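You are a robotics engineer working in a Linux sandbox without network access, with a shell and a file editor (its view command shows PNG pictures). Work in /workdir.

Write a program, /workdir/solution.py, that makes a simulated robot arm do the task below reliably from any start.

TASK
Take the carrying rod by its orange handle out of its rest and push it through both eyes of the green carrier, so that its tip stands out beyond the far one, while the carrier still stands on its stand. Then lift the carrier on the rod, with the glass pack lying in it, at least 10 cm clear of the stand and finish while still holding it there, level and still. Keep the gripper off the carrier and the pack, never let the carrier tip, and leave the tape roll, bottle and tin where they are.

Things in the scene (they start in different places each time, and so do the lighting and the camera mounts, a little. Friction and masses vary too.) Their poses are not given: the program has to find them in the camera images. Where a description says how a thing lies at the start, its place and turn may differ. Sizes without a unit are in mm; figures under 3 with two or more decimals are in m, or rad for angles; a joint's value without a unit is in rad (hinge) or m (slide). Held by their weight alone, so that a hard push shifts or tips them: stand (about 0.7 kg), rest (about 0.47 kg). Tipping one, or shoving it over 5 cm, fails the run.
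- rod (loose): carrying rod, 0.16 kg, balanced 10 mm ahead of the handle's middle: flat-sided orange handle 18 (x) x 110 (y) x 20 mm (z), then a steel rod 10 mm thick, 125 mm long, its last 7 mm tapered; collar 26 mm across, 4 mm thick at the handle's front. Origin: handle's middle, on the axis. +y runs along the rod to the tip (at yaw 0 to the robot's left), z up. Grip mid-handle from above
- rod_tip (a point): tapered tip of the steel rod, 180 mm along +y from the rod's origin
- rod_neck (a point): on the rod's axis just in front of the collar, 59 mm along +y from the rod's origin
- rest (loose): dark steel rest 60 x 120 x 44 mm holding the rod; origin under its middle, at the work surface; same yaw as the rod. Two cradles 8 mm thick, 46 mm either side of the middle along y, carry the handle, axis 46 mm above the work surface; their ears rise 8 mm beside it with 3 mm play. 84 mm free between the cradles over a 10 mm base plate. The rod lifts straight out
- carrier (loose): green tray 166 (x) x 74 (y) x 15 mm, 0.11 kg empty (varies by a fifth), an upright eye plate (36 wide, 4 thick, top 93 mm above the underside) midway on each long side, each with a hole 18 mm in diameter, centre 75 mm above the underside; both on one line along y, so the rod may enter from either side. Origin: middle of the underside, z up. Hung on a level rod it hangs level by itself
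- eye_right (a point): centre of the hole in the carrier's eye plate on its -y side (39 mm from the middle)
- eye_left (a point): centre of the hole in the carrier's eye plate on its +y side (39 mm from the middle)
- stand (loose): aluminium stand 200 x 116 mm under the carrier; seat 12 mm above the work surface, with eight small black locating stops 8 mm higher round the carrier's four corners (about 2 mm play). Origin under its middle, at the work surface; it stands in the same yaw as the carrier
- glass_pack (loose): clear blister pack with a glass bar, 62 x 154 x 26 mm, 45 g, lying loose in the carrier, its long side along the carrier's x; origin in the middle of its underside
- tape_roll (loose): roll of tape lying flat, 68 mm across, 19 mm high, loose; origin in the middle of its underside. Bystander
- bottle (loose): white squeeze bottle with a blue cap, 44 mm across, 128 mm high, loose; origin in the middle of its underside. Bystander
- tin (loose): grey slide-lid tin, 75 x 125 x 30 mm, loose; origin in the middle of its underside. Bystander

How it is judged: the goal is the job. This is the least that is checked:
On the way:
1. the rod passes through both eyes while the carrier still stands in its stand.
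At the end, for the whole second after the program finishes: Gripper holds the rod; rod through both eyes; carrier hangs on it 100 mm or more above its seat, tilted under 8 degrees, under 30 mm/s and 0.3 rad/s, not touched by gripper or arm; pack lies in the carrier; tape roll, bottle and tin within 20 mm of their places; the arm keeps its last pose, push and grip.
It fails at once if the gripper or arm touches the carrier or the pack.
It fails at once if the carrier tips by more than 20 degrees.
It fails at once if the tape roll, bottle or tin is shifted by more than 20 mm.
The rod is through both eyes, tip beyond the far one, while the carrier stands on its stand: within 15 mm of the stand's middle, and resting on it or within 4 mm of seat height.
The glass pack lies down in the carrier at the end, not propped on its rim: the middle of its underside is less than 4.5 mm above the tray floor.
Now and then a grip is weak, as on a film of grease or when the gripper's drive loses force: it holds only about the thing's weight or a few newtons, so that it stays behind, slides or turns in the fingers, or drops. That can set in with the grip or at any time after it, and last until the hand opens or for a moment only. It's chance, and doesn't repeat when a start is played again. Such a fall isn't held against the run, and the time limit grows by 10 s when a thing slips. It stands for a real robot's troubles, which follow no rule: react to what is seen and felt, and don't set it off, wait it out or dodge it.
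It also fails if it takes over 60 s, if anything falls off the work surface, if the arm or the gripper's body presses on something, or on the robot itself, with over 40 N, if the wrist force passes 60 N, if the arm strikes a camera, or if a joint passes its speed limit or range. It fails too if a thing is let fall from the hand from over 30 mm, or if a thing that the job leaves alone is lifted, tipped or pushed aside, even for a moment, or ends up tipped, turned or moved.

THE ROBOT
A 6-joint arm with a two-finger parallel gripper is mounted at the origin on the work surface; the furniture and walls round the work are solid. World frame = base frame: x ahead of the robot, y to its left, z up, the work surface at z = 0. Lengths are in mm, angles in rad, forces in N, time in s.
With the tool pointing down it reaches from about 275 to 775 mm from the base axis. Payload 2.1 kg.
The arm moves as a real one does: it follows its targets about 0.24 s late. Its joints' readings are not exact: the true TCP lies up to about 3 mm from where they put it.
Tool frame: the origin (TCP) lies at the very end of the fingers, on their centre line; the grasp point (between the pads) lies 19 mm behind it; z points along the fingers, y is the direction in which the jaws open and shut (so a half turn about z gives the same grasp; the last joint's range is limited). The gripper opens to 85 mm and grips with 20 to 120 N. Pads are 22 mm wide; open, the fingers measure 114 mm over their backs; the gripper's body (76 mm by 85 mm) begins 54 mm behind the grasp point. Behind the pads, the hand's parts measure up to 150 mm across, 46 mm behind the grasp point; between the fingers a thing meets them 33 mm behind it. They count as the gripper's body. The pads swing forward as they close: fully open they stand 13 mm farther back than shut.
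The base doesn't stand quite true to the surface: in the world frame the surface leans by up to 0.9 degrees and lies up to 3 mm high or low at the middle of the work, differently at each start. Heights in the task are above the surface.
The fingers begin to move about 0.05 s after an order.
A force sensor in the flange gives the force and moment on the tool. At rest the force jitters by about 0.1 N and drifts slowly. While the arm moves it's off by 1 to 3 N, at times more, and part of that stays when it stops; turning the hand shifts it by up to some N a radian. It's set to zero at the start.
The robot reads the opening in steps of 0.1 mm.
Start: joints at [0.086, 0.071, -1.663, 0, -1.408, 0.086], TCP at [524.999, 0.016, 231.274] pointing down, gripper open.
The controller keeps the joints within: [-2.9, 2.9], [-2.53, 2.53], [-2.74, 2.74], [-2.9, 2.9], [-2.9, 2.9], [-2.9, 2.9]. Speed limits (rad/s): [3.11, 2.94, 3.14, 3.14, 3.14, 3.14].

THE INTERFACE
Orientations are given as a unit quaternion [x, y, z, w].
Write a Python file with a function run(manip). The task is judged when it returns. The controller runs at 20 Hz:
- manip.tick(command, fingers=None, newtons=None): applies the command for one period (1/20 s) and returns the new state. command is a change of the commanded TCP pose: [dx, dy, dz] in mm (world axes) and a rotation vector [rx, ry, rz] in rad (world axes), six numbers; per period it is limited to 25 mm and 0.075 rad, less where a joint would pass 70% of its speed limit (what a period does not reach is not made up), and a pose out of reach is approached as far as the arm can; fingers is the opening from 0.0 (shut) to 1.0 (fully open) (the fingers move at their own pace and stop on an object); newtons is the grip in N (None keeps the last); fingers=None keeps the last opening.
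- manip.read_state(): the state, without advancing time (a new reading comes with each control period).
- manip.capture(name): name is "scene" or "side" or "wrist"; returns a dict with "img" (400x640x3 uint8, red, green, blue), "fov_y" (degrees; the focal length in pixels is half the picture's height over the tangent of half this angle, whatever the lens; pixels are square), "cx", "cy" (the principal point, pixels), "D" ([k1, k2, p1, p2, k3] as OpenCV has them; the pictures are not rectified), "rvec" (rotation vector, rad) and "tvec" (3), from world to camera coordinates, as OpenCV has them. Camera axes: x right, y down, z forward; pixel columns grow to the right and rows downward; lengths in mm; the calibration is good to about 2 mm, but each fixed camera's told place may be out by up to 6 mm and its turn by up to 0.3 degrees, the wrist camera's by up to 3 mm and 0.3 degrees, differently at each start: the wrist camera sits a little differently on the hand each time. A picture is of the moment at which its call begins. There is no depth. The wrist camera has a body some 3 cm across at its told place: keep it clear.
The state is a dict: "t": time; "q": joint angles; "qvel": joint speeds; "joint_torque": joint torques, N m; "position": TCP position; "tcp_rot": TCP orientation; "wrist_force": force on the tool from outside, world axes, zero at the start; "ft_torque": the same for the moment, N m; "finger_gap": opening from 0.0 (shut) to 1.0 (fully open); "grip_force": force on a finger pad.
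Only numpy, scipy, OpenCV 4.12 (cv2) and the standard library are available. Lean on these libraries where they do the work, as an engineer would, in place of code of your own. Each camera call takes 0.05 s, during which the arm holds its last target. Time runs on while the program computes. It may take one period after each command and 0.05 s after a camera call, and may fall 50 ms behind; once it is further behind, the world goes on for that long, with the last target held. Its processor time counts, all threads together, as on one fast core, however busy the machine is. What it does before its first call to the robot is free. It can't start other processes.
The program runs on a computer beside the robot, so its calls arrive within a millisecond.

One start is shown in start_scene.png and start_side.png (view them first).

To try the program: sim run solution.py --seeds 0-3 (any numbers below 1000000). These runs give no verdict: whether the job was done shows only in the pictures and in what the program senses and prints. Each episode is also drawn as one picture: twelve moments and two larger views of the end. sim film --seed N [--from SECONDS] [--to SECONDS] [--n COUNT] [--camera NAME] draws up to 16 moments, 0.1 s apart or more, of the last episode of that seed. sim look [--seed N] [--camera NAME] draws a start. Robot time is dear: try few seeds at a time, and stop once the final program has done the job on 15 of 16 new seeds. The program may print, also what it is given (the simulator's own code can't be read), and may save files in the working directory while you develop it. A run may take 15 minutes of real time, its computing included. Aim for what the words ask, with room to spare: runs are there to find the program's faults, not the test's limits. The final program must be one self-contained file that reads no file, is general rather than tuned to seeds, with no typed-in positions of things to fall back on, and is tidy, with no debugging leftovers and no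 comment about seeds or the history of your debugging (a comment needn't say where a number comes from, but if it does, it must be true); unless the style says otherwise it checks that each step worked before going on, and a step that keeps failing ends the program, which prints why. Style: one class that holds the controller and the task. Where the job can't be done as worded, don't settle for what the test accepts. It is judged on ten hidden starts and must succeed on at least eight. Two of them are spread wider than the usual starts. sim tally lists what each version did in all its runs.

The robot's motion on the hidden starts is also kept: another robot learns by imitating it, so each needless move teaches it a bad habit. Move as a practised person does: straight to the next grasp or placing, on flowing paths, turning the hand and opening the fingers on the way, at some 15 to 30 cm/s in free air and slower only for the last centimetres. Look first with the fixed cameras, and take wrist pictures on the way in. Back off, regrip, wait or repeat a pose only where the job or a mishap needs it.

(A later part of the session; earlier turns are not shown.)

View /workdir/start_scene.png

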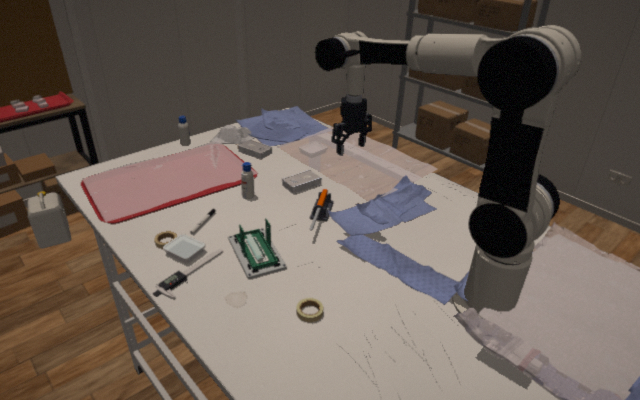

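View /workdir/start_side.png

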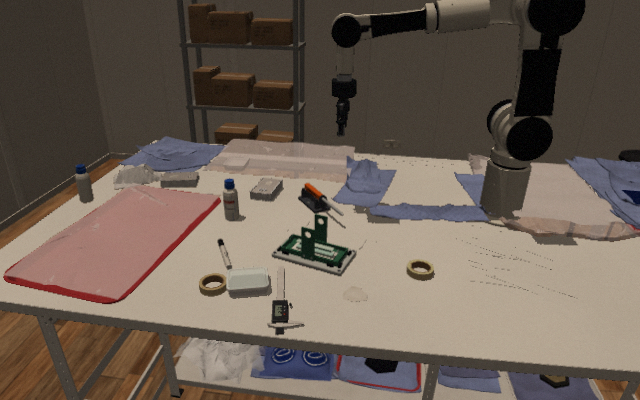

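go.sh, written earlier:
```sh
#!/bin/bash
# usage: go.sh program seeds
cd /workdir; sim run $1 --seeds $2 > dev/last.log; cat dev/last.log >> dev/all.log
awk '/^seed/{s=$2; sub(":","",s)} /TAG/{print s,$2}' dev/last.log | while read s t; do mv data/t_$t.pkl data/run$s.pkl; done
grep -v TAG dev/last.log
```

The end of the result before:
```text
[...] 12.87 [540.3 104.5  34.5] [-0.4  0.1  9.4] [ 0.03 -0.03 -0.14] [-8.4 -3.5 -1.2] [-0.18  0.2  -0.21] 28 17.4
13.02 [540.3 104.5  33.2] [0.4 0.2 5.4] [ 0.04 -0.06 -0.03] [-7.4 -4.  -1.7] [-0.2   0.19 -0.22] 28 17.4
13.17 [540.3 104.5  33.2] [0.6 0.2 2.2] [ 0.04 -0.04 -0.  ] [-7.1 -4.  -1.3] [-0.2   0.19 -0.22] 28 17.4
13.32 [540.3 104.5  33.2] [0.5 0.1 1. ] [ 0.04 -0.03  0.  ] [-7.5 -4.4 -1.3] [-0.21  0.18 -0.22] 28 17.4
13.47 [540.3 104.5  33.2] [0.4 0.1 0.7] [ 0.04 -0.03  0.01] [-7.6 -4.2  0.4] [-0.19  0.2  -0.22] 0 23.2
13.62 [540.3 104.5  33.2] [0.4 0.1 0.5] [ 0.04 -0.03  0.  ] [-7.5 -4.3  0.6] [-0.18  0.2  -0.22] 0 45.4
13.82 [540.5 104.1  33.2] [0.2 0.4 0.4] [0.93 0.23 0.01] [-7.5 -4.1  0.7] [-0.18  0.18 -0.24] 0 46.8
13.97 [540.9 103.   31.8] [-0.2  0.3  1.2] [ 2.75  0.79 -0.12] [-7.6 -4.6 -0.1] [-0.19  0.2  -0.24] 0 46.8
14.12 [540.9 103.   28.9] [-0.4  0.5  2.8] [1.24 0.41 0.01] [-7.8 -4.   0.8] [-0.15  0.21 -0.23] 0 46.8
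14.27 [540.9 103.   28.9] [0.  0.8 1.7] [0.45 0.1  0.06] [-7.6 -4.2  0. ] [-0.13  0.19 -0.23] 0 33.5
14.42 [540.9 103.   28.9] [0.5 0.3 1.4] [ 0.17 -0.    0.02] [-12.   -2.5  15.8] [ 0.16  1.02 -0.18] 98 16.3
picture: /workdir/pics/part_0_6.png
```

```bash
cd /workdir; PYTHONPATH=dev python3 - <<'E'
from ed import edit
s=open('solution.py').read()
a=s.index('    def thread(self):'); b=s.index('def run(manip):')
s=s[:a]+'''    def thread(self):
        """Pushes the rod through both eyes, checking at each that the carrier stays put."""
        untouched = self.eye_shift("scene")
        checks = [-EYE_FACE + 3.5, EYE_FACE]
        for due in self.travel(lambda: [self.on_line(THROUGH)], NEAR_SPEED, within=4.0):
            to_check = checks[0] - self.tip()[1] if checks else np.inf
            if to_check < 0:
                checks.pop(0)
                if norm(self.eye_shift("scene") - untouched) > 2.8:
                    self.halt()
                    self.carrier_known = False
                    return "the rod caught on an eye plate"
            elif self.slipped(due and to_check > 4):
                self.halt()
                return "the grip gave way in the eyes"
        if self.slipped(True):
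            return "the grip gave way in the eyes"
        expected = inv(self.pictured_rod()) @ self.poses["carrier"]
        on_rod = self.carrier_on_rod(expected)
        if on_rod is None:
            self.carrier_known = False
            return "the rod is not through both eyes"
        self.poses["carrier"] = self.poses["carrier"] @ levelled(inv(expected) @ on_rod, 0)
        return None

    def lift(self):
        """Takes up the load in the middle of the eyes, so that it won't swing, and lifts it."""
        route = [raised(self.on_line(THROUGH), height) for height in (1, 3, LIFT)]
        for _ in range(ATTEMPTS):
            if not any(map(self.slipped, self.travel(lambda: route, LIFT_SPEED, LOAD_SPEED))):
                return self.check_hanging()
            self.halt()
            # A grip that still bears the carrier in the air is sound: level the rod and go on.
            if not (self.measure_hold() and self.tip()[2] > 20 and not self.slipped(True)
                    and self.carrier_on_rod(HANGING) is not None):
                break
            route = [raised(self.on_line(THROUGH), LIFT)]
        return "the grip gave way under the load"

    def check_hanging(self):
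        """Checks that the carrier hangs high, level and, over half a swing, still."""
        rolls = []
        while len(rolls) < 4 or np.ptp(rolls[-4:]) > 0.03:
            if len(rolls) > 100:
                raise RuntimeError("the carrier is lifted but keeps swinging")
            self.tick()
            if self.slipped(True):
                return "the grip gave way under the load"
            on_rod = self.carrier_on_rod(HANGING)
            if on_rod is None:
                return "the carrier is not on the rod"
            carrier = inv(self.poses["carrier"]) @ self.pictured_rod() @ on_rod
            if carrier[2, 3] < 110 or carrier[2, 2] < np.cos(0.1):
                return "the carrier hangs low or tilted"
            rolls.append(rotvec_of(carrier)[1])
        return None

    # ---------------------------------------------------------------------------- recovery

    def unthread(self):
        """If the rod is in the eyes, sets the carrier on its stand and draws the rod out."""
        x, depth, height = self.tip()
        if abs(x) > 15 or depth < -EYE_FACE - 5:
            return
        if height > 15:
            on_rod = self.carrier_on_rod(HANGING)
            if on_rod is None:
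                self.move([raised(self.on_line(BEFORE), height)], within=8.0)
                return
            depth = TIP - on_rod[1, 3]
            self.move([raised(self.on_line(depth), h) for h in (height / 2, 0)],
                      end_speed=LOAD_SPEED)
        elif abs(height) > 2:
            self.move([self.on_line(depth)], speed=LOAD_SPEED)
        if self.measure_hold():
            self.move([self.on_line(max(depth - d, BEFORE)) for d in (2, 6, TIP)],
                      speed=1.5 * NEAR_SPEED, start_speed=LOAD_SPEED, within=10.0)

    def put_down(self):
        """If the rod is still in the fingers, frees it from the carrier and lays it in its rest."""
        if not self.measure_hold():
            return
        self.unthread()
        if self.slipped(True) and not self.measure_hold():
            return
        seated = self.rest @ pose((0, 1, 0)) @ inv(self.hold)
        away = norm((seated - self.tcp)[:2, 3])
        route = [T for T in self.way_to_eyes(seated)[::-1]
                 if away > 10 and norm((seated - T)[:2, 3]) < away + 10]
        force = self.state["wrist_force"][2]
        for _ in self.travel(lambda: [*route, seated], end_speed=LOAD_SPEED):
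            if self.presses(force, 8):
                self.halt()
                break

    def find_again(self):
        """Opens the hand and brings it to the handle again, wherever the rod now lies."""
        while self.state["finger_gap"] < OPEN - 0.1 and self.state["t"] < TIME_LIMIT:
            self.tick(fingers=OPEN)
        rod, share = self.track(self.look("wrist"), "rod", self.rest, IN_REST, (20, 10, 4, 2))
        in_rest = share > 0.85 and abs(difference(self.rest, rod)[0]) < 8
        if in_rest and self.carrier_known and all(
                norm(self.eye_shift(name)) < 3 for name in ("scene", "side")):
            self.poses["rod"] = rod
            self.free, self.ties, self.seen = ["rod"], [("world", "rod", self.rest, IN_REST)], []
            height = max(0, (self.target - self.grasp_pose())[2, 3])
            self.descend(lambda grasp: [raised(grasp, height), raised(grasp, height / 2), grasp])
            return
        x, y, z, yaw, _, _ = coordinates(self.target)
        self.move([hand_pose(np.array([x, y, max(z, SURVEY_HEIGHT), yaw, 0, 0]))])
        self.survey(in_rest)
        self.approach()


'''+s[b:]
open('solution.py','w').write(s)
edit('solution.py',
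('GRIP = 100.0','GRIP = 120.0'),
('FREE_SPEED, NEAR_SPEED, LOAD_SPEED = 220.0, 70.0, 35.0','FREE_SPEED, LIFT_SPEED, NEAR_SPEED, LOAD_SPEED = 220.0, 170.0, 70.0, 35.0'),
('ATTEMPTS = 4\n','SURVEY_HEIGHT = 210.0\nATTEMPTS = 5\n'),
('''        while self.state["finger_gap"] < OPEN - 0.1 and self.state["t"] < TIME_LIMIT:''','''        for _ in range(6):'''),
('EDGE_NOISE, PICTURE_NOISE = 0.7, 0.25\n','''EDGE_NOISE, PICTURE_NOISE = 0.7, 0.25
# Expected shift and turn of a rod that is back in its rest.
IN_REST = (3, 10, 0.3, 0.002, 0.002, 0.05)
'''),
('(0, 0, np.pi / 2)) @ DOWN\n','''(0, 0, np.pi / 2)) @ DOWN
# The carrier in the rod's frame when it hangs from the top of its eyes.
HANGING = pose((0, TIP - THROUGH, -EYE_HEIGHT - 4))
'''),
('''        self.rest = None ''','''        self.carrier_known = False      # whether its fitted pose is still to be trusted
        self.rest = None '''),
('def survey(self):','def survey(self, in_rest=True):'),
('[ROD_HEIGHT] if first else','[ROD_HEIGHT] if in_rest else'),
('''            in_rest = levelled(inv(poses["carrier"]) @ poses["rod"], ROD_HEIGHT - SEAT)
            self.ties.append(("carrier", "rod", in_rest,''','''            beside = levelled(inv(poses["carrier"]) @ poses["rod"], ROD_HEIGHT - SEAT)
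            self.ties.append(("carrier", "rod", beside,'''),
('''(30, 30, 8, 0.05, 0.05, 0.3))
''','''(30, 30, 8, 0.03, 0.03, 0.3))
            if in_rest:
                self.ties.append(("world", "rod", self.rest, IN_REST))
'''),
('''or lies overturned")
''','''or lies overturned")
        self.carrier_known = True
'''),
('''        """The carrier's pose in the rod's frame in the last wrist picture, and the share found."""
        rod = self.pictured_rod()
        carrier, share = self.track(self.wrist_view, "carrier", rod @ expected,
                                    (5, 5, 5, 0.05, 0.05, 0.05))
        return inv(rod) @ carrier, share
''','''        """The carrier in the rod's frame, if the last wrist picture has both eyes on the rod."""
        rod = self.pictured_rod()
        for slide in (0, 10, -10, 20):
            carrier, share = self.track(self.wrist_view, "carrier",
                                        rod @ pose((0, slide, 0)) @ expected, [5] * 3 + [0.05] * 3)
            x, y, z = apply(inv(rod) @ carrier, (0, EYE_FACE, EYE_HEIGHT))
            if share > 0.6 and np.hypot(x, z) < 10 and y < TIP - 7:
                return inv(rod) @ carrier
        return None

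    def eye_shift(self, name):
        """How far a fixed camera sees the eyes from where they should be."""
        carrier = self.poses["carrier"]
        seen, share = self.track(self.look(name), "carrier", carrier,
                                 (1, 2, 2, 0.1, 0.002, 0.005), (12, 9, 6, 4))
        self.carrier_known &= share > 0.5
        return apply(inv(carrier) @ seen, (0, 0, EYE_HEIGHT)) - (0, 0, EYE_HEIGHT)
'''),
('< GRIP / 4','< 0.7 * GRIP'),
('''        view = self.look("wrist")
        pivot =''','''        if not self.holding():
            return False
        view = self.look("wrist")
        pivot ='''),
('if share > 0.85 and self.holding():','if share > 0.85:'),
('"the rod slipped on the way to the carrier"','"the grip gave way before the rod reached the carrier"'),
)
edit('dev/dbg.py',("def survey(s):\n        try: super().survey()","def survey(s,*a):\n        try: super().survey(*a)"),
("        T, sh = super().carrier_on_rod(e)\n","        T = super().carrier_on_rod(e); sh=s._sh\n        if T is None: print('  carrier not on rod',sh); return T\n"),
("round(sh, 2))\n        return T, sh\n    def lift","round(sh, 2))\n        return T\n    def lift"),
("sigmas, reaches)\n","sigmas, reaches); s._sh=sh\n"))
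E
cat > dev/inj.py <<'E'


_Dbg = CarrierLift
class CarrierLift(_Dbg):
    def __init__(s, m):
        phase, delay, gap, dur = FAULT
        s.n = None; s.phase = phase
        class M:
            read_state = m.read_state; capture = m.capture
            def tick(_, c, f=None, N=None):
                if s.n is not None and s.n >= 0:
                    s.n += 1
                    if s.n > delay and f == OPEN: s.n = -1
                    elif s.n > delay + dur: s.n = -1; f = 0.0
                    elif s.n > delay:
                        st = dict(m.tick(c, gap / 85, N))
                        if s.n == delay + 3: print('  INJECT t=%.2f real force %.1f' % (st['t'], st['grip_force']))
                        st['grip_force'] = 118.; st['finger_gap'] = 16 / 85
                        return st
                return m.tick(c, f, N)
        super().__init__(M())
    def arm(s, p):
        if p == s.phase and s.n is None: s.n = 0
    def carry(s): s.arm('carry'); return super().carry()
    def thread(s): s.arm('thread'); return super().thread()
    def lift(s): s.arm('lift'); return super().lift()
E
cat > dev/fault.sh <<'E'
cd /workdir; (echo "FAULT=$1"; cat dev/inj.py) > dev/inj_.py; cat solution.py dev/dbg.py dev/inj_.py dev/wrap.py > dev/tryf.py; dev/go.sh dev/tryf.py $2 | grep -v '^ *wrist \['
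E
sh dev/fault.sh "('carry',16,22,8)" 12; sh dev/fault.sh "('carry',9,22,8)" 13;  sh dev/fault.sh "('lift',19,18.2,2)" 14
```

```text
seed 12: ran (11.56 s, 0.06 s of it while the program computed)
  peaks (forces smoothed over 0.04 s; joint_speed as a share of its limit): {'wrist_N': 15.66, 'joint_speed': 0.4}
  printed:
    survey [509.47 -49.05  48.06  -0.13  -0.21  -3.23] [481.72 245.55  13.16  -0.13  -0.24 -12.91] [0.95 0.84 0.96 0.98 1.   0.92]
    grip t=2.86 rod [508.87 -49.5   48.5   -0.54  -0.33  -3.18] car [480.8  245.97  11.73  -0.54  -0.49 -12.96] gap 15.9 F 117
    Attempt 1: the grip gave way before the rod reached the carrier.
      measure t=3.21 True [-0.01 -0.46 -1.85 -0.22  0.03 -0.05] F 24.3 gap 17.4
      measure t=3.21 True [-0.   -0.46 -1.89 -0.22  0.03 -0.06] F 24.3 gap 17.4
      scene [ 0.  -0.4  0. ] 0.88grip t=4.46 rod [508.94 -49.84  48.25  -0.67  -0.32  -3.24] car [480.8  245.97  11.73  -0.54  -0.49 -12.96] gap 15.9 F 117
      scene [ 0.  -0.4  0. ] 0.85  scene [ 0.  -0.4  0. ] 0.89  scene [-0.  -0.2  0.1] 0.83  eyes t=8.01 [[0.1, 76.1, -0.0], [0.2, 154.1, 0.1]] [ 0.05  0.06 -0.06] 0.76
      load onset 1.8..3.2
      eyes t=9.91 [[0.2, 73.7, -3.0], [0.3, 151.7, -2.8]] [ 0.1   1.1  -0.06] 0.97
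      eyes t=10.21 [[0.3, 73.8, -3.1], [0.4, 151.8, -2.9]] [ 0.14  0.56 -0.08] 0.95
    Done: the carrier hangs level and still on the rod.
    max dev [ 0.67  0.46  0.16 -1.  ]
seed 12 drawn, picture: /workdir/pics/film_26_12.png
1 run
seed 13: ran (13.47 s, 0.07 s of it while the program computed)
  peaks (forces smoothed over 0.04 s; joint_speed as a share of its limit): {'wrist_N': 14.85, 'joint_speed': 0.55}
  printed:
    survey [ 564.63 -159.58   43.98    0.36    0.58    6.81] [623.56 301.73  11.89   0.26   0.61  -9.85] [1.   0.89 1.   0.99 1.   0.86]
    grip t=3.23 rod [ 565.6  -157.21   45.19    0.28    0.54    6.99] car [623.27 305.21  13.32   0.25   0.57  -9.64] gap 15.9 F 117
      INJECT t=3.92 real force 0.0
      hold t=3.98 [ 5.5 18.9  5.1] [ 0.   -4.71  1.03 -6.34 -0.    0.  ] 0.42
    Attempt 1: the grip gave way before the rod reached the carrier.
      measure t=4.22 False [-0.01 -0.55 -1.68 -0.15  0.02  0.03] F 118.0 gap 16.0
      scene [-0.1 -0.3  0.1] 0.9grip t=5.88 rod [ 566.13 -152.67   44.97    0.2     0.54    6.15] car [623.27 305.21  13.32   0.25   0.57  -9.64] gap 15.9 F 117
      scene [-0.1 -0.3  0.1] 0.9  scene [-0.  -0.4  0.1] 0.89  scene [-0.1 -0.3  0.2] 0.88  eyes t=9.93 [[-0.0, 74.9, -0.2], [-0.3, 152.9, -0.0]] [0.1  0.21 0.22] 0.93
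      load onset 1.5..2.6
      eyes t=11.82 [[0.5, 73.0, -3.0], [0.3, 151.0, -2.7]] [0.21 1.51 0.12] 0.98
      eyes t=12.12 [[0.6, 73.0, -3.0], [0.4, 151.0, -2.7]] [0.21 0.98 0.14] 0.96
    Done: the carrier hangs level and still on the rod.
    max dev [ 5.49 18.86  5.08 -0.42]
seed 13 drawn, picture: /workdir/pics/film_27_13.png
1 run
seed 14: ran (11.27 s, 0.22 s of it while the program computed)
  peaks (forces smoothed over 0.04 s; joint_speed as a share of its limit): {'wrist_N': 16.27, 'joint_speed': 0.48}
  printed:
    survey [564.27  55.79  45.06   0.06   0.06  19.15] [618.95 306.08  11.22   0.03  -0.    14.29] [1.   0.78 0.93 0.99 1.   0.82]
    grip t=3.40 rod [564.12  54.94  45.54  -0.08  -0.12  19.16] car [618.83 304.7   11.33  -0.22  -0.19  14.18] gap 16.0 F 117
      scene [-0.2  0.1 -0.3] 0.78  scene [-0.2  0.  -0.4] 0.79  scene [-0.2  0.3  0. ] 0.81  eyes t=6.95 [[-0.3, 77.1, -0.9], [-0.3, 155.1, -1.0]] [-0.09  0.33 -0.04] 0.88
      load onset 2.9..4.6
      hold t=8.20 [2.4 3.6 0. ] [ 0.    0.02 -1.83 -0.56  0.   -0.01] 1.0
      measure t=8.45 False [ 0.11 -0.14 -1.02 -0.16 -0.12 -0.03] F 0.0 gap 0.3
    Attempt 1: the grip gave way under the load.
      measure t=8.45 False [ 0.11 -0.14 -1.02 -0.16 -0.12 -0.03] F 0.0 gap 0.3
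    survey [ 840.41 -503.78   48.41    1.93    0.12   -3.92] [615.26 313.33  14.81   5.69   0.61  15.34] [0.34 0.83 0.88 0.97 0.   0.98]
    max dev [ 2.41  3.6   0.12 -1.  ]
    Stopped: the rod is not to be seen, or lies overturned.
seed 14 drawn, picture: /workdir/pics/film_28_14.png
1 run
```

View /workdir/pics/film_28_14.png

```bash
cd /workdir; sh dev/fault.sh "('carry',22,22,8)" 13;  sh dev/fault.sh "('carry',19,22,8)" 0; python3 dev/trk.py 12 7.8 9 1
```

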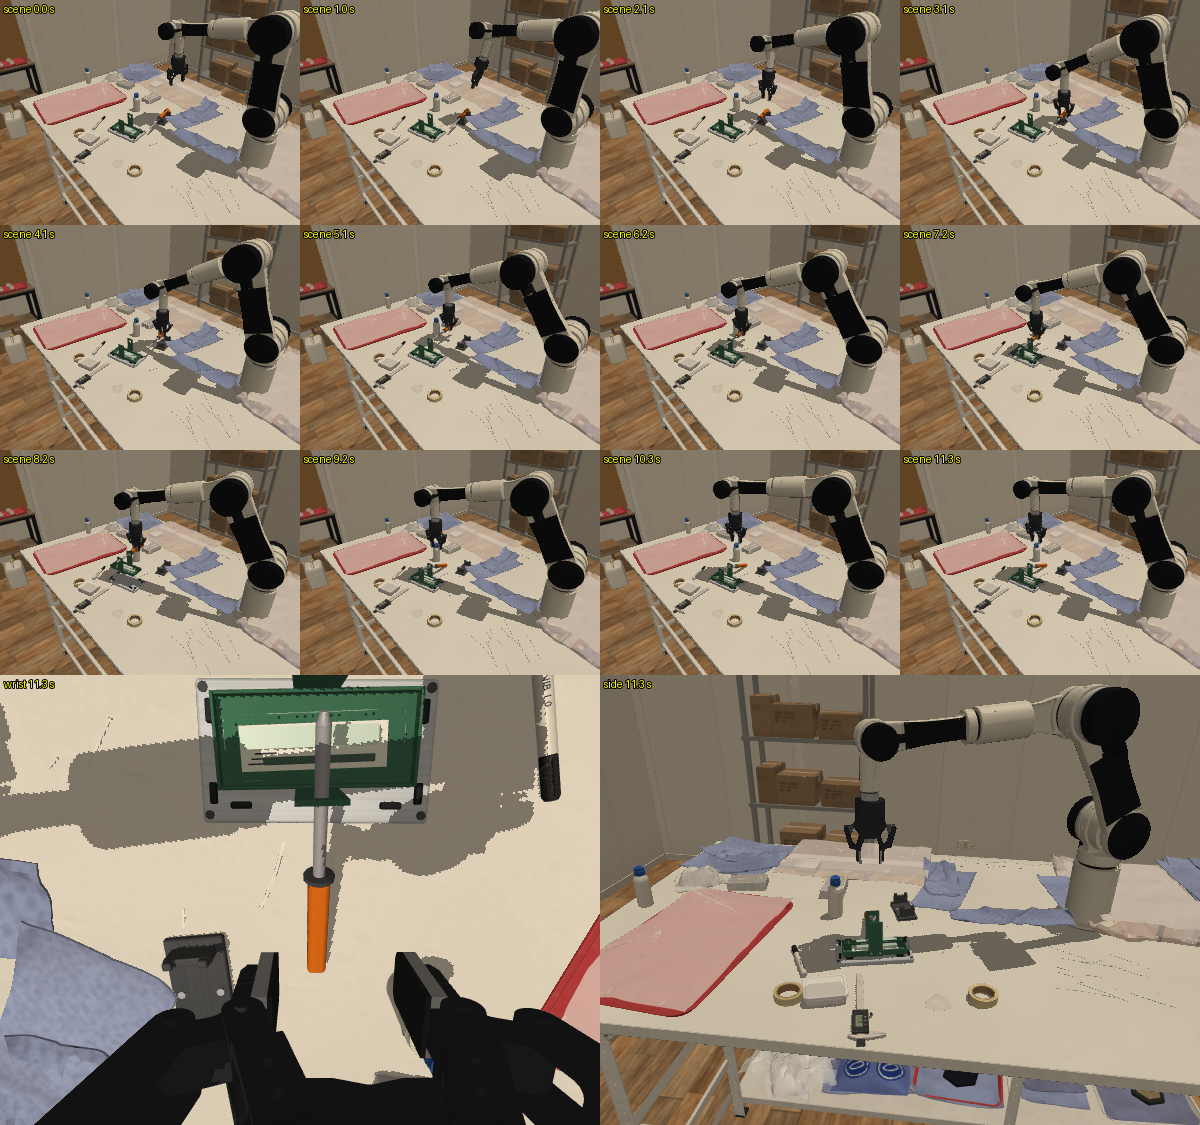

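```text
seed 13: ran (33.5 s, 0.45 s of it while the program computed)
  peaks (forces smoothed over 0.04 s; joint_speed as a share of its limit): {'wrist_N': 28.19, 'joint_speed': 0.55}
  printed:
    survey [ 564.63 -159.58   43.98    0.36    0.58    6.81] [623.56 301.73  11.89   0.26   0.61  -9.85] [1.   0.89 1.   0.99 1.   0.86]
    grip t=3.23 rod [ 565.58 -157.2    45.22    0.27    0.52    6.99] car [623.28 305.1   13.3    0.24   0.54  -9.64] gap 15.9 F 117
      INJECT t=4.73 real force 0.0
      hold t=4.73 [0. 0. 0.] [ 0.  0. -0. -0.  0.  0.] 0.06
    Attempt 1: the grip gave way before the rod reached the carrier.
      measure t=4.98 True [ -0.02 -18.44 -23.44   3.23   0.02   0.05] F 118.0 gap 16.0
      hold t=4.98 [0. 0. 0.] [ 0.  0. -0. -0.  0.  0.] 0.0
      measure t=4.98 False [ -0.02 -18.44 -23.44   3.23   0.02   0.05] F 118.0 gap 16.0
    survey [597.75   3.52  11.44   7.48  -7.23 175.17] [623.44 304.47  13.13   0.34   0.63  -9.58] [1.   0.89 0.77 1.   1.   0.  ]
    grip t=11.27 rod [597.93   6.03  11.08  45.1   -4.49 170.05] car [623.4  304.26  13.67   0.08   0.42  -9.7 ] gap 11.8 F 86
    Attempt 2: the fingers missed the handle.
      measure t=11.27 False [ -0.02 -18.44 -23.44   3.23   0.02   0.05] F 86.0 gap 11.8
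    survey [583.6    7.67  11.04  -8.93  -3.5  171.06] [623.43 304.54  13.06   0.39   0.63  -9.6 ] [0.96 0.9  0.75 0.99 1.   0.  ]
    grip t=15.60 rod [583.25   5.58  11.26 -18.56  -7.72 169.59] car [623.43 304.52  13.05   0.38   0.64  -9.57] gap 17.2 F 114
      hold t=16.10 [1.3 9.9 1.1] [-0.   -0.92  2.88 -4.08  0.   -0.  ] 0.87
    Attempt 3: the grip gave way before the rod reached the carrier.
      measure t=16.35 True [-0.02  1.09 -8.53 -4.79  0.02  0.04] F 113.5 gap 17.2
      hold t=16.35 [0.2 1.7 0.4] [-0.   -0.38 -0.44  0.67  0.    0.  ] 0.71
    survey [ 566.65 -156.5    45.71   -4.31    5.18    6.57] [623.39 304.57  13.13   0.39   0.64  -9.56] [0.89 0.91 0.9  0.99 1.   0.  ]
    grip t=24.57 rod [ 566.6  -156.93   45.91   -9.04    9.4     5.91] car [623.4  304.5   13.11   0.36   0.64  -9.53] gap 18.3 F 117
      hold t=25.07 [0.2 9.8 1.1] [ 0.   -0.95  5.02 -4.74  0.   -0.  ] 0.8
    Attempt 4: the grip gave way before the rod reached the carrier.
      measure t=25.32 True [-0.06  0.43  2.07 -3.93 -0.01 -0.01] F 116.9 gap 18.3
      hold t=25.32 [0.2 1.  0.6] [-0.   -0.59  0.75 -0.56  0.    0.  ] 0.72
    survey [ 565.75 -157.23   46.08   -3.82    4.46    5.64] [623.39 304.64  13.15   0.38   0.63  -9.59] [0.89 0.9  0.9  0.99 1.   0.  ]
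    grip t=30.50 rod [ 565.83 -157.57   44.67   -6.75   11.17    5.26] car [623.39 304.65  13.12   0.39   0.62  -9.62] gap 18.5 F 118
      hold t=31.00 [1.6 0.7 1. ] [-0.   -1.02  2.04 -0.42  0.    0.  ] 0.59
    Attempt 5: the grip gave way before the rod reached the carrier.
      measure t=31.25 True [ 0.05  0.09  1.81 -3.46  0.01 -0.03] F 116.9 gap 18.5
      hold t=31.25 [0.7 3.8 0.4] [-0.   -0.35 -0.85  1.49  0.   -0.  ] 0.75
    max dev [ 1.61  9.94  1.15 -0.  ]
    Stopped: 5 attempts failed.
seed 13 drawn, picture: /workdir/pics/film_29_13.png
1 run
seed 0: ran (7.93 s, 0.18 s of it while the program computed)
  peaks (forces smoothed over 0.04 s; joint_speed as a share of its limit): {'wrist_N': 13.53, 'joint_speed': 0.38}
  printed:
    survey [656.53   1.59  44.68   0.71   0.3   15.09] [525.68 266.02  14.56   0.54   0.5  -19.46] [1.   0.89 1.   0.99 1.   0.85]
    grip t=3.15 rod [658.81   3.23  44.82   0.57   0.29  15.03] car [527.63 267.72  13.95   0.39   0.42 -19.47] gap 16.0 F 117
      hold t=4.40 [4.5 6.2 0.2] [ 0.   -0.15 -3.61 -0.82  0.   -0.01] 1.0
      INJECT t=4.50 real force 0.0
    Attempt 1: the grip gave way before the rod reached the carrier.
      measure t=4.65 False [-0.01 -0.24 -1.47 -0.09 -0.04  0.03] F 118.0 gap 16.0
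    survey [ 530.   52.   11.   -0.   -0. -126.] [527.89 266.95  13.7    0.58   0.42 -19.3 ] [0.26 0.85 0.09 0.98 0.03 0.  ]
    max dev [ 4.46  6.2   0.37 -1.  ]
    Stopped: the rod is not to be seen, or lies overturned.
seed 0 drawn, picture: /workdir/pics/film_30_0.png
1 run
7.81 [457.3 146.4  69.8] [ -3.  -13.8   0.3] [ 0.03 -0.01  0.01] [ 1.3 -1.1 -1.3] [0.07 0.08 0.02] 117 15.9
7.86 [457.3 146.4  69.8] [ -2.4 -10.7   0.2] [ 0.02 -0.    0.  ] [ 1.5 -1.8 -1.2] [0.08 0.08 0.03] 117 15.9
7.96 [457.3 146.4  69.8] [-1.1 -5.3  0.2] [ 0.03 -0.01  0.03] [ 1.  -1.1 -1.4] [0.08 0.06 0.02] 117 15.9
8.01 [457.3 146.4  69.8] [-0.8 -3.6  0.1] [0.02 0.01 0.04] [ 1.7 -1.4 -1.2] [0.09 0.08 0.02] 117 15.9
8.11 [457.2 145.7  70.4] [-0.3 -1.  -0.5] [0.02 0.01 0.03] [ 1.2 -1.4 -1.4] [0.07 0.07 0.03] 117 15.9
8.16 [457.  145.   71.9] [ 0.1  0.2 -1.9] [ 0.02 -0.    0.03] [ 1.2 -1.3 -1.5] [0.07 0.06 0.02] 117 15.9
8.21 [457.  145.   73.6] [ 0.1  0.4 -3.5] [0.02 0.   0.02] [ 1.4 -1.3 -1.4] [0.07 0.06 0.02] 117 15.9
8.26 [457.  145.   75.4] [-0.1  0.3 -5.1] [-0.    0.04  0.01] [ 1.6 -1.6 -1.7] [0.08 0.06 0.03] 117 15.9
8.31 [457.  145.   77.1] [-0.3  0.2 -6.3] [-0.02  0.08  0.01] [ 1.3 -1.8 -1.6] [0.07 0.07 0.03] 117 15.9
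8.36 [457.  145.   78.8] [-0.4  0.2 -7.1] [-0.02  0.09  0.01] [ 1.1 -1.6 -1.8] [0.06 0.04 0.02] 117 15.9
8.41 [457.  145.   80.5] [-0.3  0.1 -7.4] [-0.02  0.07  0.01] [ 1.6 -1.7 -2.3] [-0.09  0.1   0.  ] 117 15.9
8.46 [457.  145.   82.3] [-0.3  0.2 -7.6] [-0.01  0.06  0.01] [ 1.4 -1.2 -3.5] [-0.08  0.1   0.01] 117 15.9
8.51 [457. 145.  84.] [-0.3  0.2 -7.7] [-0.    0.04  0.01] [ 1.8 -1.1 -3.5] [-0.13  0.11  0.  ] 117 15.9
8.61 [457.  145.   90.4] [ -0.1   0.1 -10.8] [0.01 0.01 0.01] [ 1.2 -1.3 -3.5] [-0.12  0.1   0.01] 117 15.9
8.66 [457.  145.   96.2] [ -0.    0.1 -14.9] [0.01 0.   0.01] [ 1.2 -1.3 -3.3] [-0.1   0.09  0.01] 117 15.9
8.71 [457.  145.  103.7] [ -0.2  -0.1 -20.3] [-0.01  0.04 -0.  ] [ 1.4 -1.6 -4.2] [-0.11  0.13  0.01] 117 15.9
8.76 [457. 145. 112.] [ -0.4  -0.2 -25.6] [-0.03  0.08 -0.  ] [ 1.8 -1.2 -4.1] [-0.12  0.11  0.01] 117 15.9
8.86 [457.  145.  128.8] [ -0.2  -0.2 -32.9] [-0.02  0.06 -0.  ] [ 0.9 -0.7 -3.3] [-0.14  0.08  0.01] 117 15.9
8.91 [457.  145.  137.2] [  0.2  -0.  -35.6] [ 0.   -0.    0.01] [ 1.6 -1.4 -3.5] [-0.11  0.1  -0.01] 117 15.9
8.96 [457.  145.  145.6] [  0.1  -0.1 -37.5] [-0.01  0.03  0.  ] [ 1.  -2.4 -4.2] [-0.13  0.13  0.01] 117 15.9
```

```bash
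cd /workdir; cp data/run13.pkl data/run913.pkl; cp data/run0.pkl data/run900.pkl; python3 dev/show.py 900 16 22 all; cp pics/z.png pics/z2.png; python3 dev/show.py 913 19 37 all
```

View /workdir/pics/z2.png

View /workdir/pics/z.png

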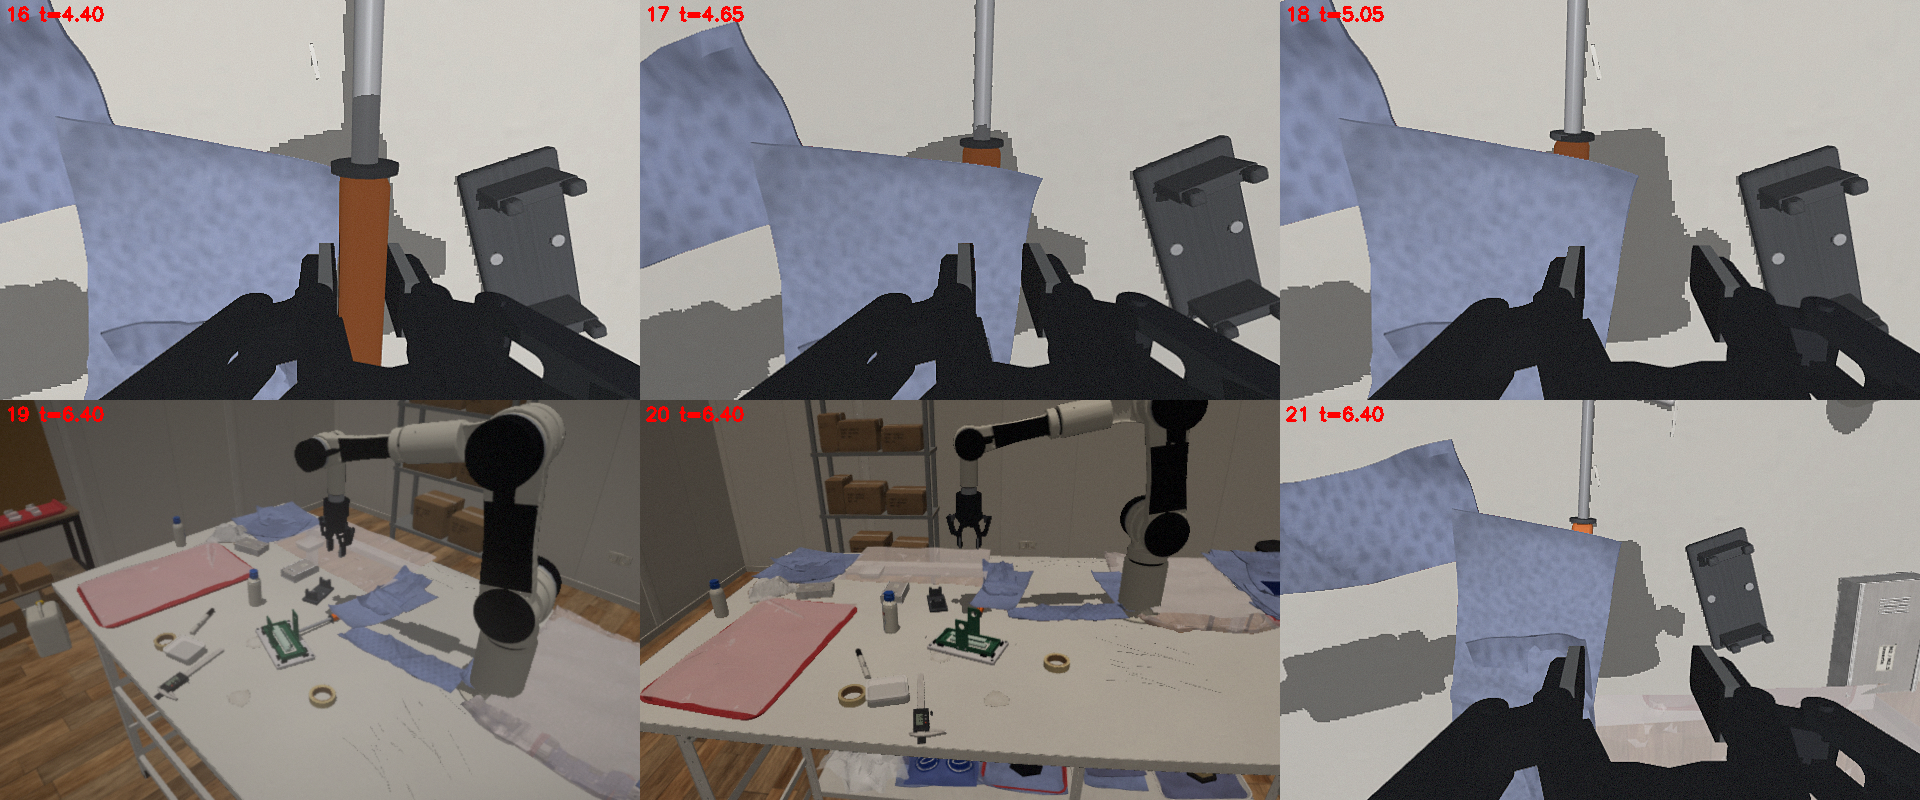

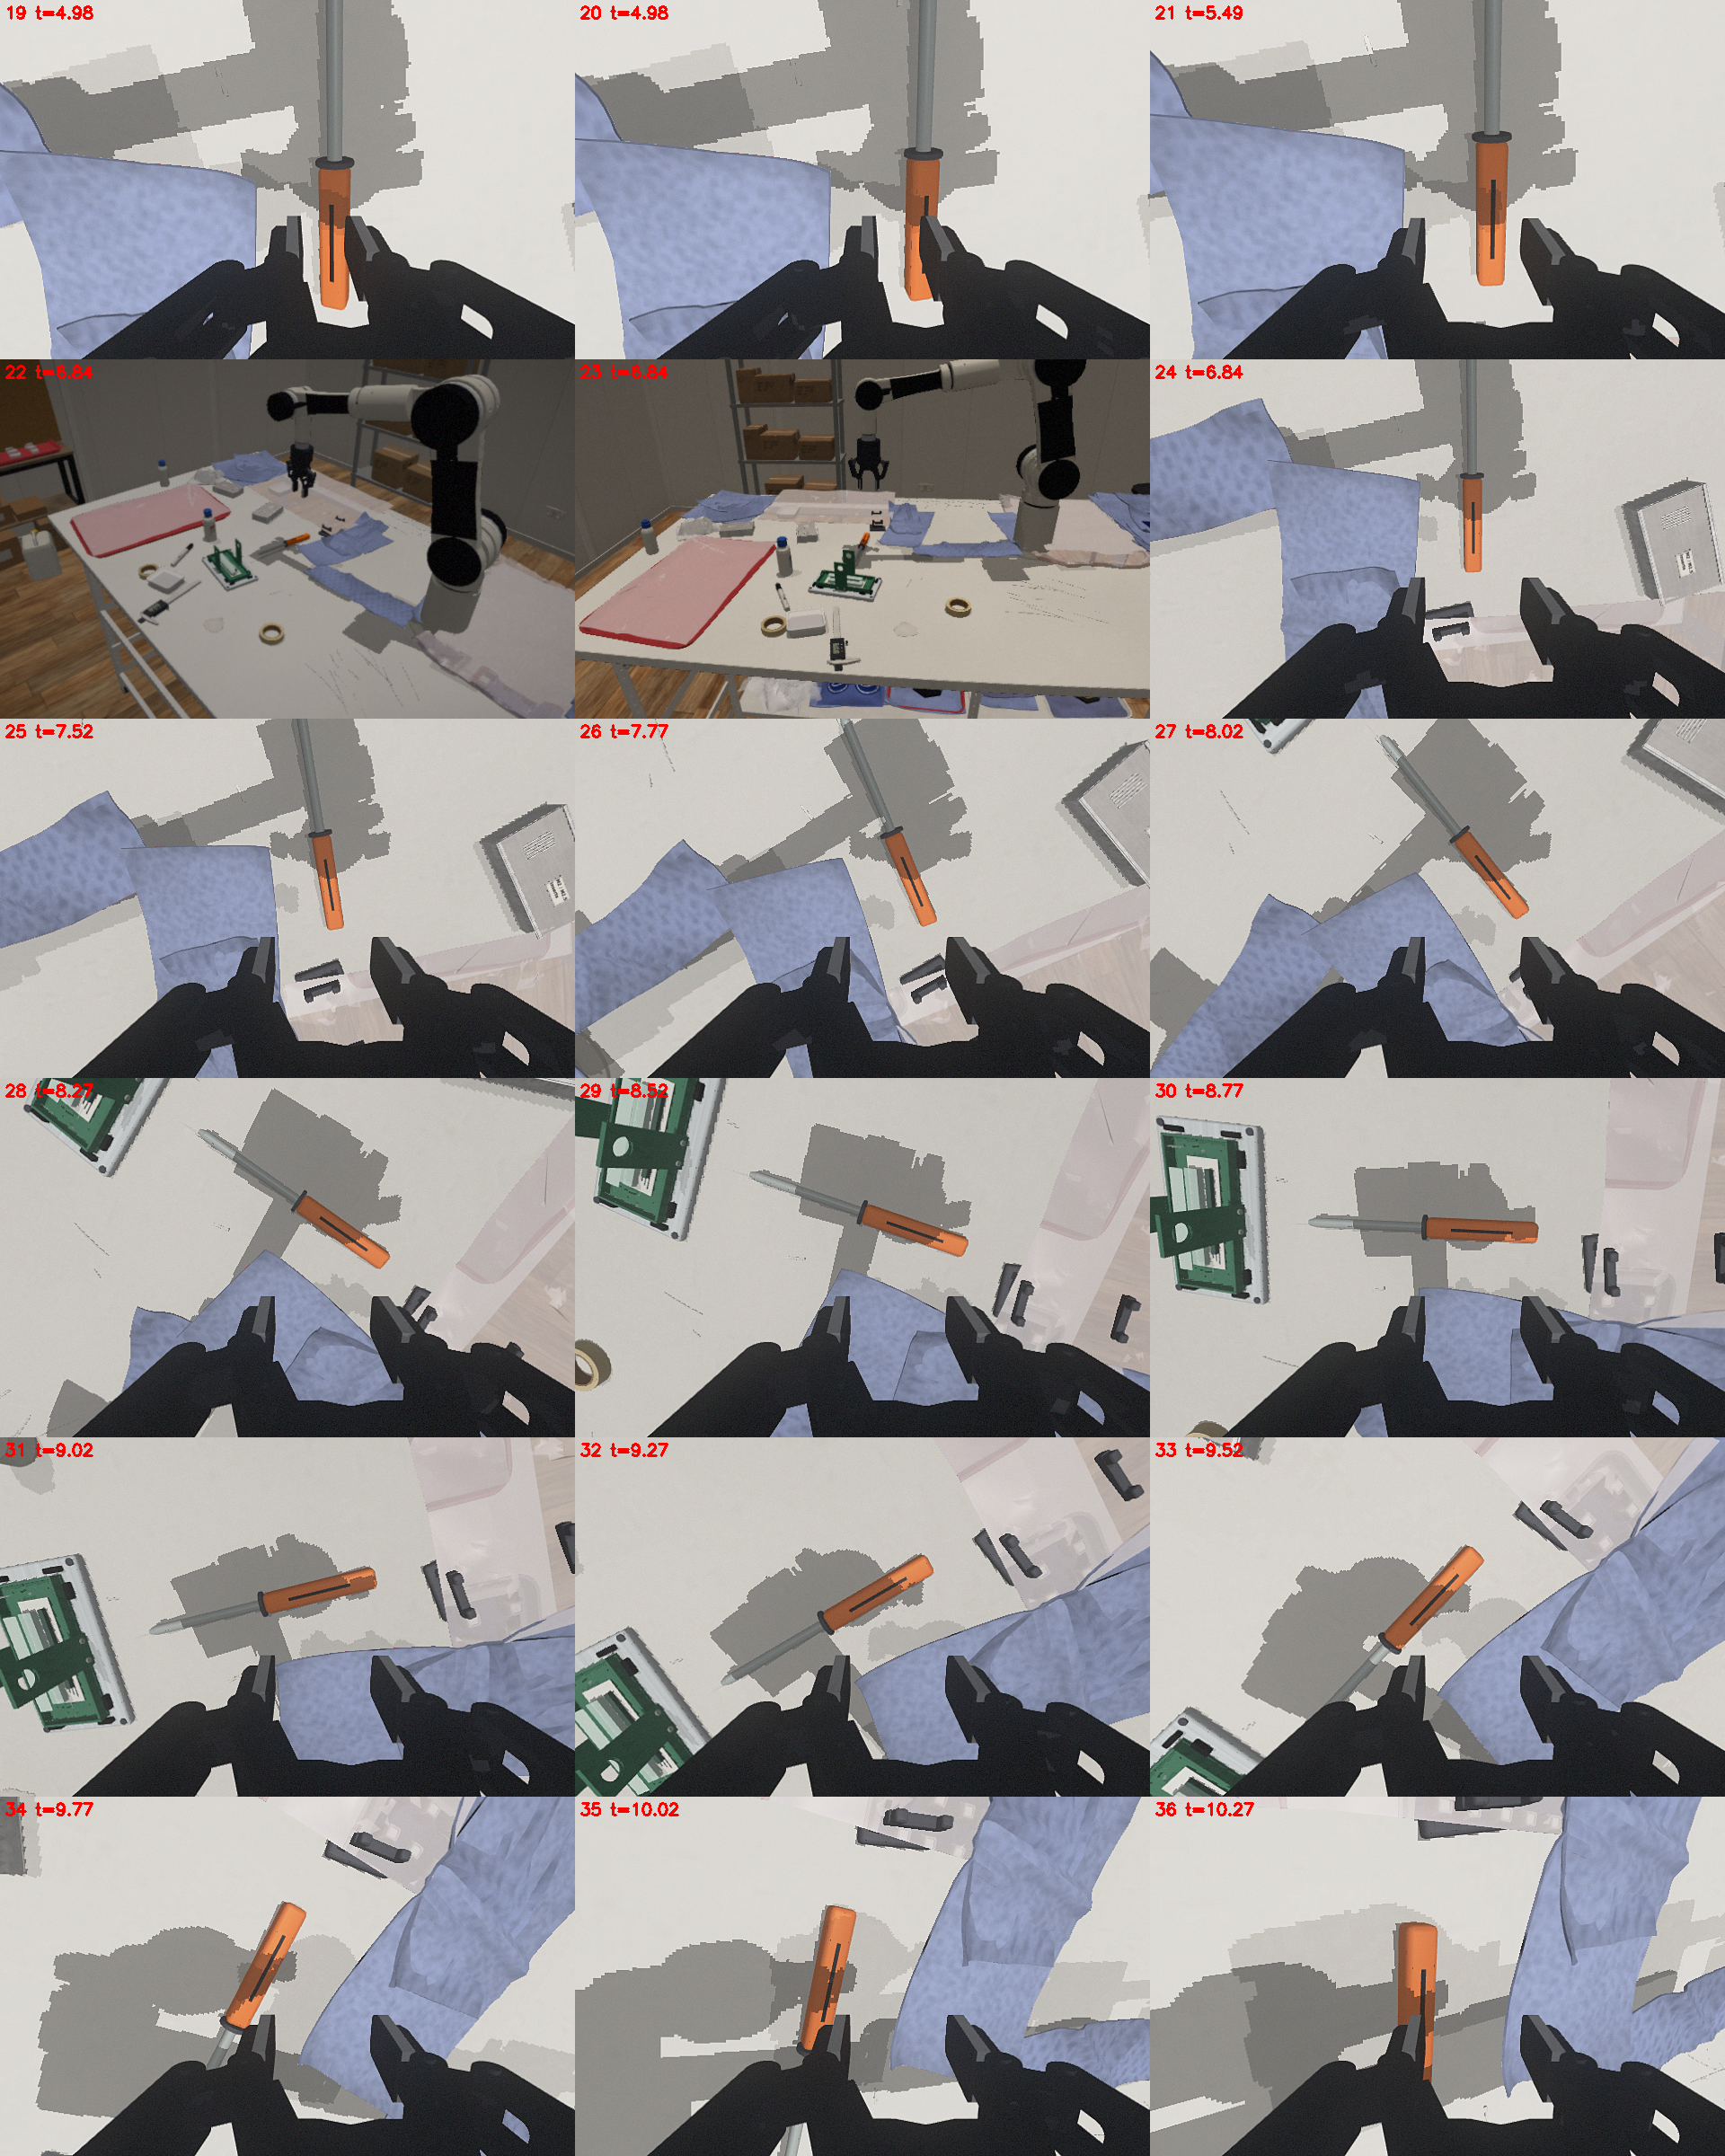

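```bash
cd /workdir; PYTHONPATH=dev python3 - <<'E'
from ed import edit
edit('solution.py',
('''HANDLE = rounded_box((9, 55, 10), 3.5)
''','''# The handle goes by its width: 18 upright, 20 rolled on its side, 19 while that is not known.
HANDLES = {width: rounded_box((width / 2, 55, 19 - width / 2), 3.5) for width in (18, 19, 20)}
'''),
('''def find_rod(views, heights):
''','''def find_rod(views, heights, heading):
    """The rod, its tip at the end where a shaft shows; in doubt, towards `heading`."""
'''),
('''    return max((handle, handle @ HALF_TURN), key=lambda rod: sum(
        max(shaft_contrast(v, v.T @ rod @ wobble) for wobble in wobbles) for v in views))
''','''
    def evidence(rod):
        contrast = sum(max(shaft_contrast(v, v.T @ rod @ w) for w in wobbles) for v in views)
        return contrast * (4 if rod[:3, 1] @ heading > 0 else 1)

    return max((handle, handle @ HALF_TURN), key=evidence)
'''),
('def rod_edges(view, T):','def rod_edges(view, T, width):'),
('(HANDLE, COLLAR_BACK','(HANDLES[width], COLLAR_BACK'),
('''def sightings(views, things):
    return [SimpleNamespace(view=view, thing=thing, motion=camera_motion(view), share=0.0)
            for view in views for thing in things]


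''',''),
('''            edges = (carrier_edges if s.thing == "carrier" else rod_edges)(s.view, T)
''',''),
('match_edges(s.view, T, edges, s.reach','match_edges(s.view, T, s.edges(s.view, T), s.reach'),
('from types import','from functools import partial\nfrom types import'),
('= sightings(views, things)','= self.sightings(views, things)'),
('+= sightings([view]','+= self.sightings([view]'),
(', sightings([view], [thing])',', self.sightings([view], [thing])'),
('''    def expect(self, name''','''    def sightings(self, views, things):
        rod = partial(rod_edges, width=self.width)
        return [SimpleNamespace(view=view, thing=thing, motion=camera_motion(view), share=0.0,
                                edges=carrier_edges if thing == "carrier" else rod)
                for view in views for thing in things]

    def expect(self, name'''),
('''        self.hold = None  ''','''        self.in_rest = True     # whether the rod was last found there
        self.width = 18         # of the handle as it lies
        self.hold = None  '''),
('def survey(self, in_rest=True):','def survey(self):'),
('''        poses["rod"] = find_rod(views, [ROD_HEIGHT] if in_rest else np.arange(11, 70, 12))
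''','''        heights = [ROD_HEIGHT] if self.in_rest else np.arange(11, 70, 12)
        ahead = poses["carrier"][:3, 3] if first else apply(self.tcp, (1000, 0, 0))
        poses["rod"] = find_rod(views, heights, ahead)
'''),
('heights, heading):','heights, ahead):'),('in doubt, towards `heading`','in doubt, towards the point `ahead`'),
('rod[:3, 1] @ heading > 0','apply(inv(rod), ahead)[1] > 0'),
('(30, 30, 15, 0.3, 0.05, 0.3)','(30, 30, 15, 0.05, 0.002, 0.3)'),
('''            if in_rest:
                self.ties.append(("world", "rod", self.rest, IN_REST))''','''            if self.in_rest:
                self.ties.append(("world", "rod", self.seated(), IN_REST))'''),
('''    def on_line(self''','''    def seated(self):
        """The rod in its rest, where it lies a little lower when rolled on its side."""
        return raised(self.rest, (18 - self.width) / 2)

    def on_line(self'''),
('''            # The pads centre''','''            self.width = 20 if gaps[-1] + PAD_GIVE * self.state["grip_force"] > 19 else 18
            # The pads centre'''),
('''CAMERAS = {''','''PAD_GIVE = 0.018            # how much less the opening reads per newton of grip
CAMERAS = {'''),
('''        if self.slipped(False):
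            return "the grip is weak"
''','''        if self.slipped(False):
            return "the grip is weak"
        if not self.in_rest:
            return "the fallen rod has to go back in its rest for a true grip"
'''),
('''        seated = self.rest @ pose((0, 1, 0)) @ inv(self.hold)
        away = norm((seated - self.tcp)[:2, 3])
        route = [T for T in self.way_to_eyes(seated)[::-1]
                 if away > 10 and norm((seated - T)[:2, 3]) < away + 10]
        force = self.state["wrist_force"][2]
        for _ in self.travel(lambda: [*route, seated], end_speed=LOAD_SPEED):
            if self.presses(force, 8):
''','''        here, seated = self.target, self.seated() @ pose((0, 1, 0)) @ inv(self.hold)
        if self.in_rest:        # back the way it came
            away = norm((seated - here)[:2, 3])
            route = [T for T in self.way_to_eyes(seated)[::-1]
                     if away > 10 and norm((seated - T)[:2, 3]) < away + 10]
        else:
            climb = (seated - here)[2, 3] + 45
            route = [raised(here, climb - 15), raised(here, climb),
                     raised(seated, 45), raised(seated, 25)]
        force = np.inf
        for _ in self.travel(lambda: [*route, seated], end_speed=LOAD_SPEED):
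            force = min(force, self.state["wrist_force"][2])
            if self.presses(force, 10):
'''),
('''        self.unthread()
''','''        if self.in_rest:
            self.unthread()
'''),
('''        rod, share = self.track(self.look("wrist"), "rod", self.rest, IN_REST, (20, 10, 4, 2))
        in_rest = share > 0.85 and abs(difference(self.rest, rod)[0]) < 8
        if in_rest and''','''        rest = self.seated()
        rod, share = self.track(self.look("wrist"), "rod", rest, IN_REST, (20, 10, 4, 2))
        self.in_rest = share > 0.85 and abs(difference(rest, rod)[0]) < 8
        if not self.in_rest:
            self.width = 19
        elif'''),
('[("world", "rod", self.rest, IN_REST)], []','[("world", "rod", rest, IN_REST)], []'),
('self.survey(in_rest)','self.survey()'),
('np.ptp(rolls[-4:]) > 0.03','np.ptp(rolls[-4:]) > 0.024'),
('ATTEMPTS = 5','ATTEMPTS = 6'),
)
E
sed -i "s/; st\['finger_gap'\] = 16 \/ 85/; st['finger_gap'] = 16 \/ 85 if gap < 20 or s.n < delay + 4 else 0./" dev/inj.py
sh dev/fault.sh "('carry',22,22,8)" 13; sh dev/fault.sh "('thread',20,17.75,500)" 15
```

```text
seed 13: ran (20.46 s, 0.21 s of it while the program computed)
  peaks (forces smoothed over 0.04 s; joint_speed as a share of its limit): {'wrist_N': 17.93, 'joint_speed': 0.55}
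  printed:
    survey [ 564.63 -159.58   43.98    0.36    0.58    6.81] [623.56 301.73  11.89   0.26   0.61  -9.85] [1.   0.89 1.   0.99 1.   0.86]
    grip t=3.25 rod [ 565.59 -157.21   45.16    0.26    0.51    6.99] car [623.3  305.12  13.2    0.24   0.54  -9.64] gap 15.9 F 117
      INJECT t=4.75 real force 0.0
      hold t=4.75 [0. 0. 0.] [-0. -0. -0. -0. -0.  0.] 0.08
    Attempt 1: the grip gave way before the rod reached the carrier.
      measure t=5.00 False [-0.02 -0.55 -1.67 -0.15  0.02  0.03] F 118.0 gap 0.0
    survey [601.41   8.58  10.65   2.04  -0.15 -11.05] [623.39 304.75  13.11   0.47   0.61  -9.51] [1.   0.89 0.96 1.   1.   0.  ]
    grip t=9.06 rod [600.85   8.11  14.     1.2    0.11 -11.12] car [623.38 304.68  13.09   0.44   0.62  -9.54] gap 16.7 F 117
    Attempt 2: the fallen rod has to go back in its rest for a true grip.
      measure t=9.06 True [-0.15 -0.71 -9.22 -0.41  0.09  0.16] F 117.4 gap 16.7
      scene [-0.1  0.2  0. ] 0.9grip t=12.86 rod [ 566.37 -156.24   44.83   -0.03    0.51    6.82] car [623.38 304.68  13.09   0.44   0.62  -9.54] gap 17.7 F 117
      scene [-0.   0.3  0.1] 0.88  scene [-0.1  0.3  0.1] 0.9  scene [-0.1  0.3  0.1] 0.91  eyes t=16.91 [[-0.5, 75.5, 0.6], [-0.6, 153.5, 0.3]] [-0.21  0.1   0.11] 0.91
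      load onset 1.7..3.0
      eyes t=18.81 [[0.1, 73.3, -3.6], [-0.2, 151.3, -3.0]] [0.42 0.96 0.24] 0.97
      eyes t=19.11 [[0.2, 73.3, -3.7], [-0.1, 151.3, -3.1]] [0.4  0.58 0.24] 0.97
    Done: the carrier hangs level and still on the rod.
    max dev [ 0.54  0.97  0.17 -0.08]
seed 13 drawn, picture: /workdir/pics/film_31_13.png
1 run
seed 15: ran (20.62 s, 0.07 s of it while the program computed)
  peaks (forces smoothed over 0.04 s; joint_speed as a share of its limit): {'wrist_N': 14.32, 'joint_speed': 0.46}
  printed:
    survey [536.74 -70.55  39.79   0.83   0.5  -12.24] [528.67 305.83  11.26   0.76   0.53 -17.98] [1.   0.91 0.96 0.99 1.   0.82]
    grip t=2.88 rod [537.05 -73.24  38.36   0.72   1.05 -12.34] car [528.12 304.61   9.97   0.68   0.93 -17.66] gap 16.0 F 117
      scene [-0.1 -0.9  0.3] 0.94  scene [-0.1 -1.   0.3] 0.93  INJECT t=6.03 real force 8.4
      scene [-0.1 -0.9  0.6] 0.9  eyes t=6.72 [[0.4, 75.5, 1.6], [1.4, 153.5, 1.4]] [-0.17 -0.93 -0.73] 0.97
      load onset 1.4..2.6
      hold t=7.47 [ 3.3 13.4  0.1] [-0.01  0.28  1.57 -4.78  0.    0.01] 1.0
      measure t=7.72 True [  0.    -0.87   0.29 -11.28  -0.01  -0.1 ] F 118.0 gap 16.0
    Attempt 1: the grip gave way under the load.
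      measure t=7.72 True [ -0.01  -0.86   0.38 -11.26  -0.01  -0.08] F 118.0 gap 16.0
      measure t=7.72 True [ -0.01  -0.84   0.55 -11.15  -0.01  -0.07] F 118.0 gap 16.0
      scene [-0.3 -1.2 -0.3] 0.88grip t=13.28 rod [537.71 -72.56  38.38   0.62   1.04 -12.25] car [529.35 301.7    9.91   0.67   0.93 -18.36] gap 16.2 F 117
      scene [-0.3 -1.2 -0.3] 0.88  scene [-0.3 -1.1 -0.3] 0.88  scene [-0.2 -1.1  0.3] 0.84  eyes t=17.07 [[-0.3, 75.4, 1.5], [-0.3, 153.4, 1.4]] [-0.07 -0.91 -0.03] 0.9
      load onset 2.6..4.1
      eyes t=18.98 [[-0.5, 73.6, -1.0], [-0.3, 151.6, -1.3]] [-0.23 -0.99 -0.14] 0.98
      eyes t=19.27 [[-0.4, 73.5, -0.9], [-0.0, 151.5, -1.4]] [-0.35 -1.08 -0.29] 0.99
    Done: the carrier hangs level and still on the rod.
    max dev [ 3.35 13.44  0.29 -0.98]
seed 15 drawn, picture: /workdir/pics/film_32_15.png
1 run
```

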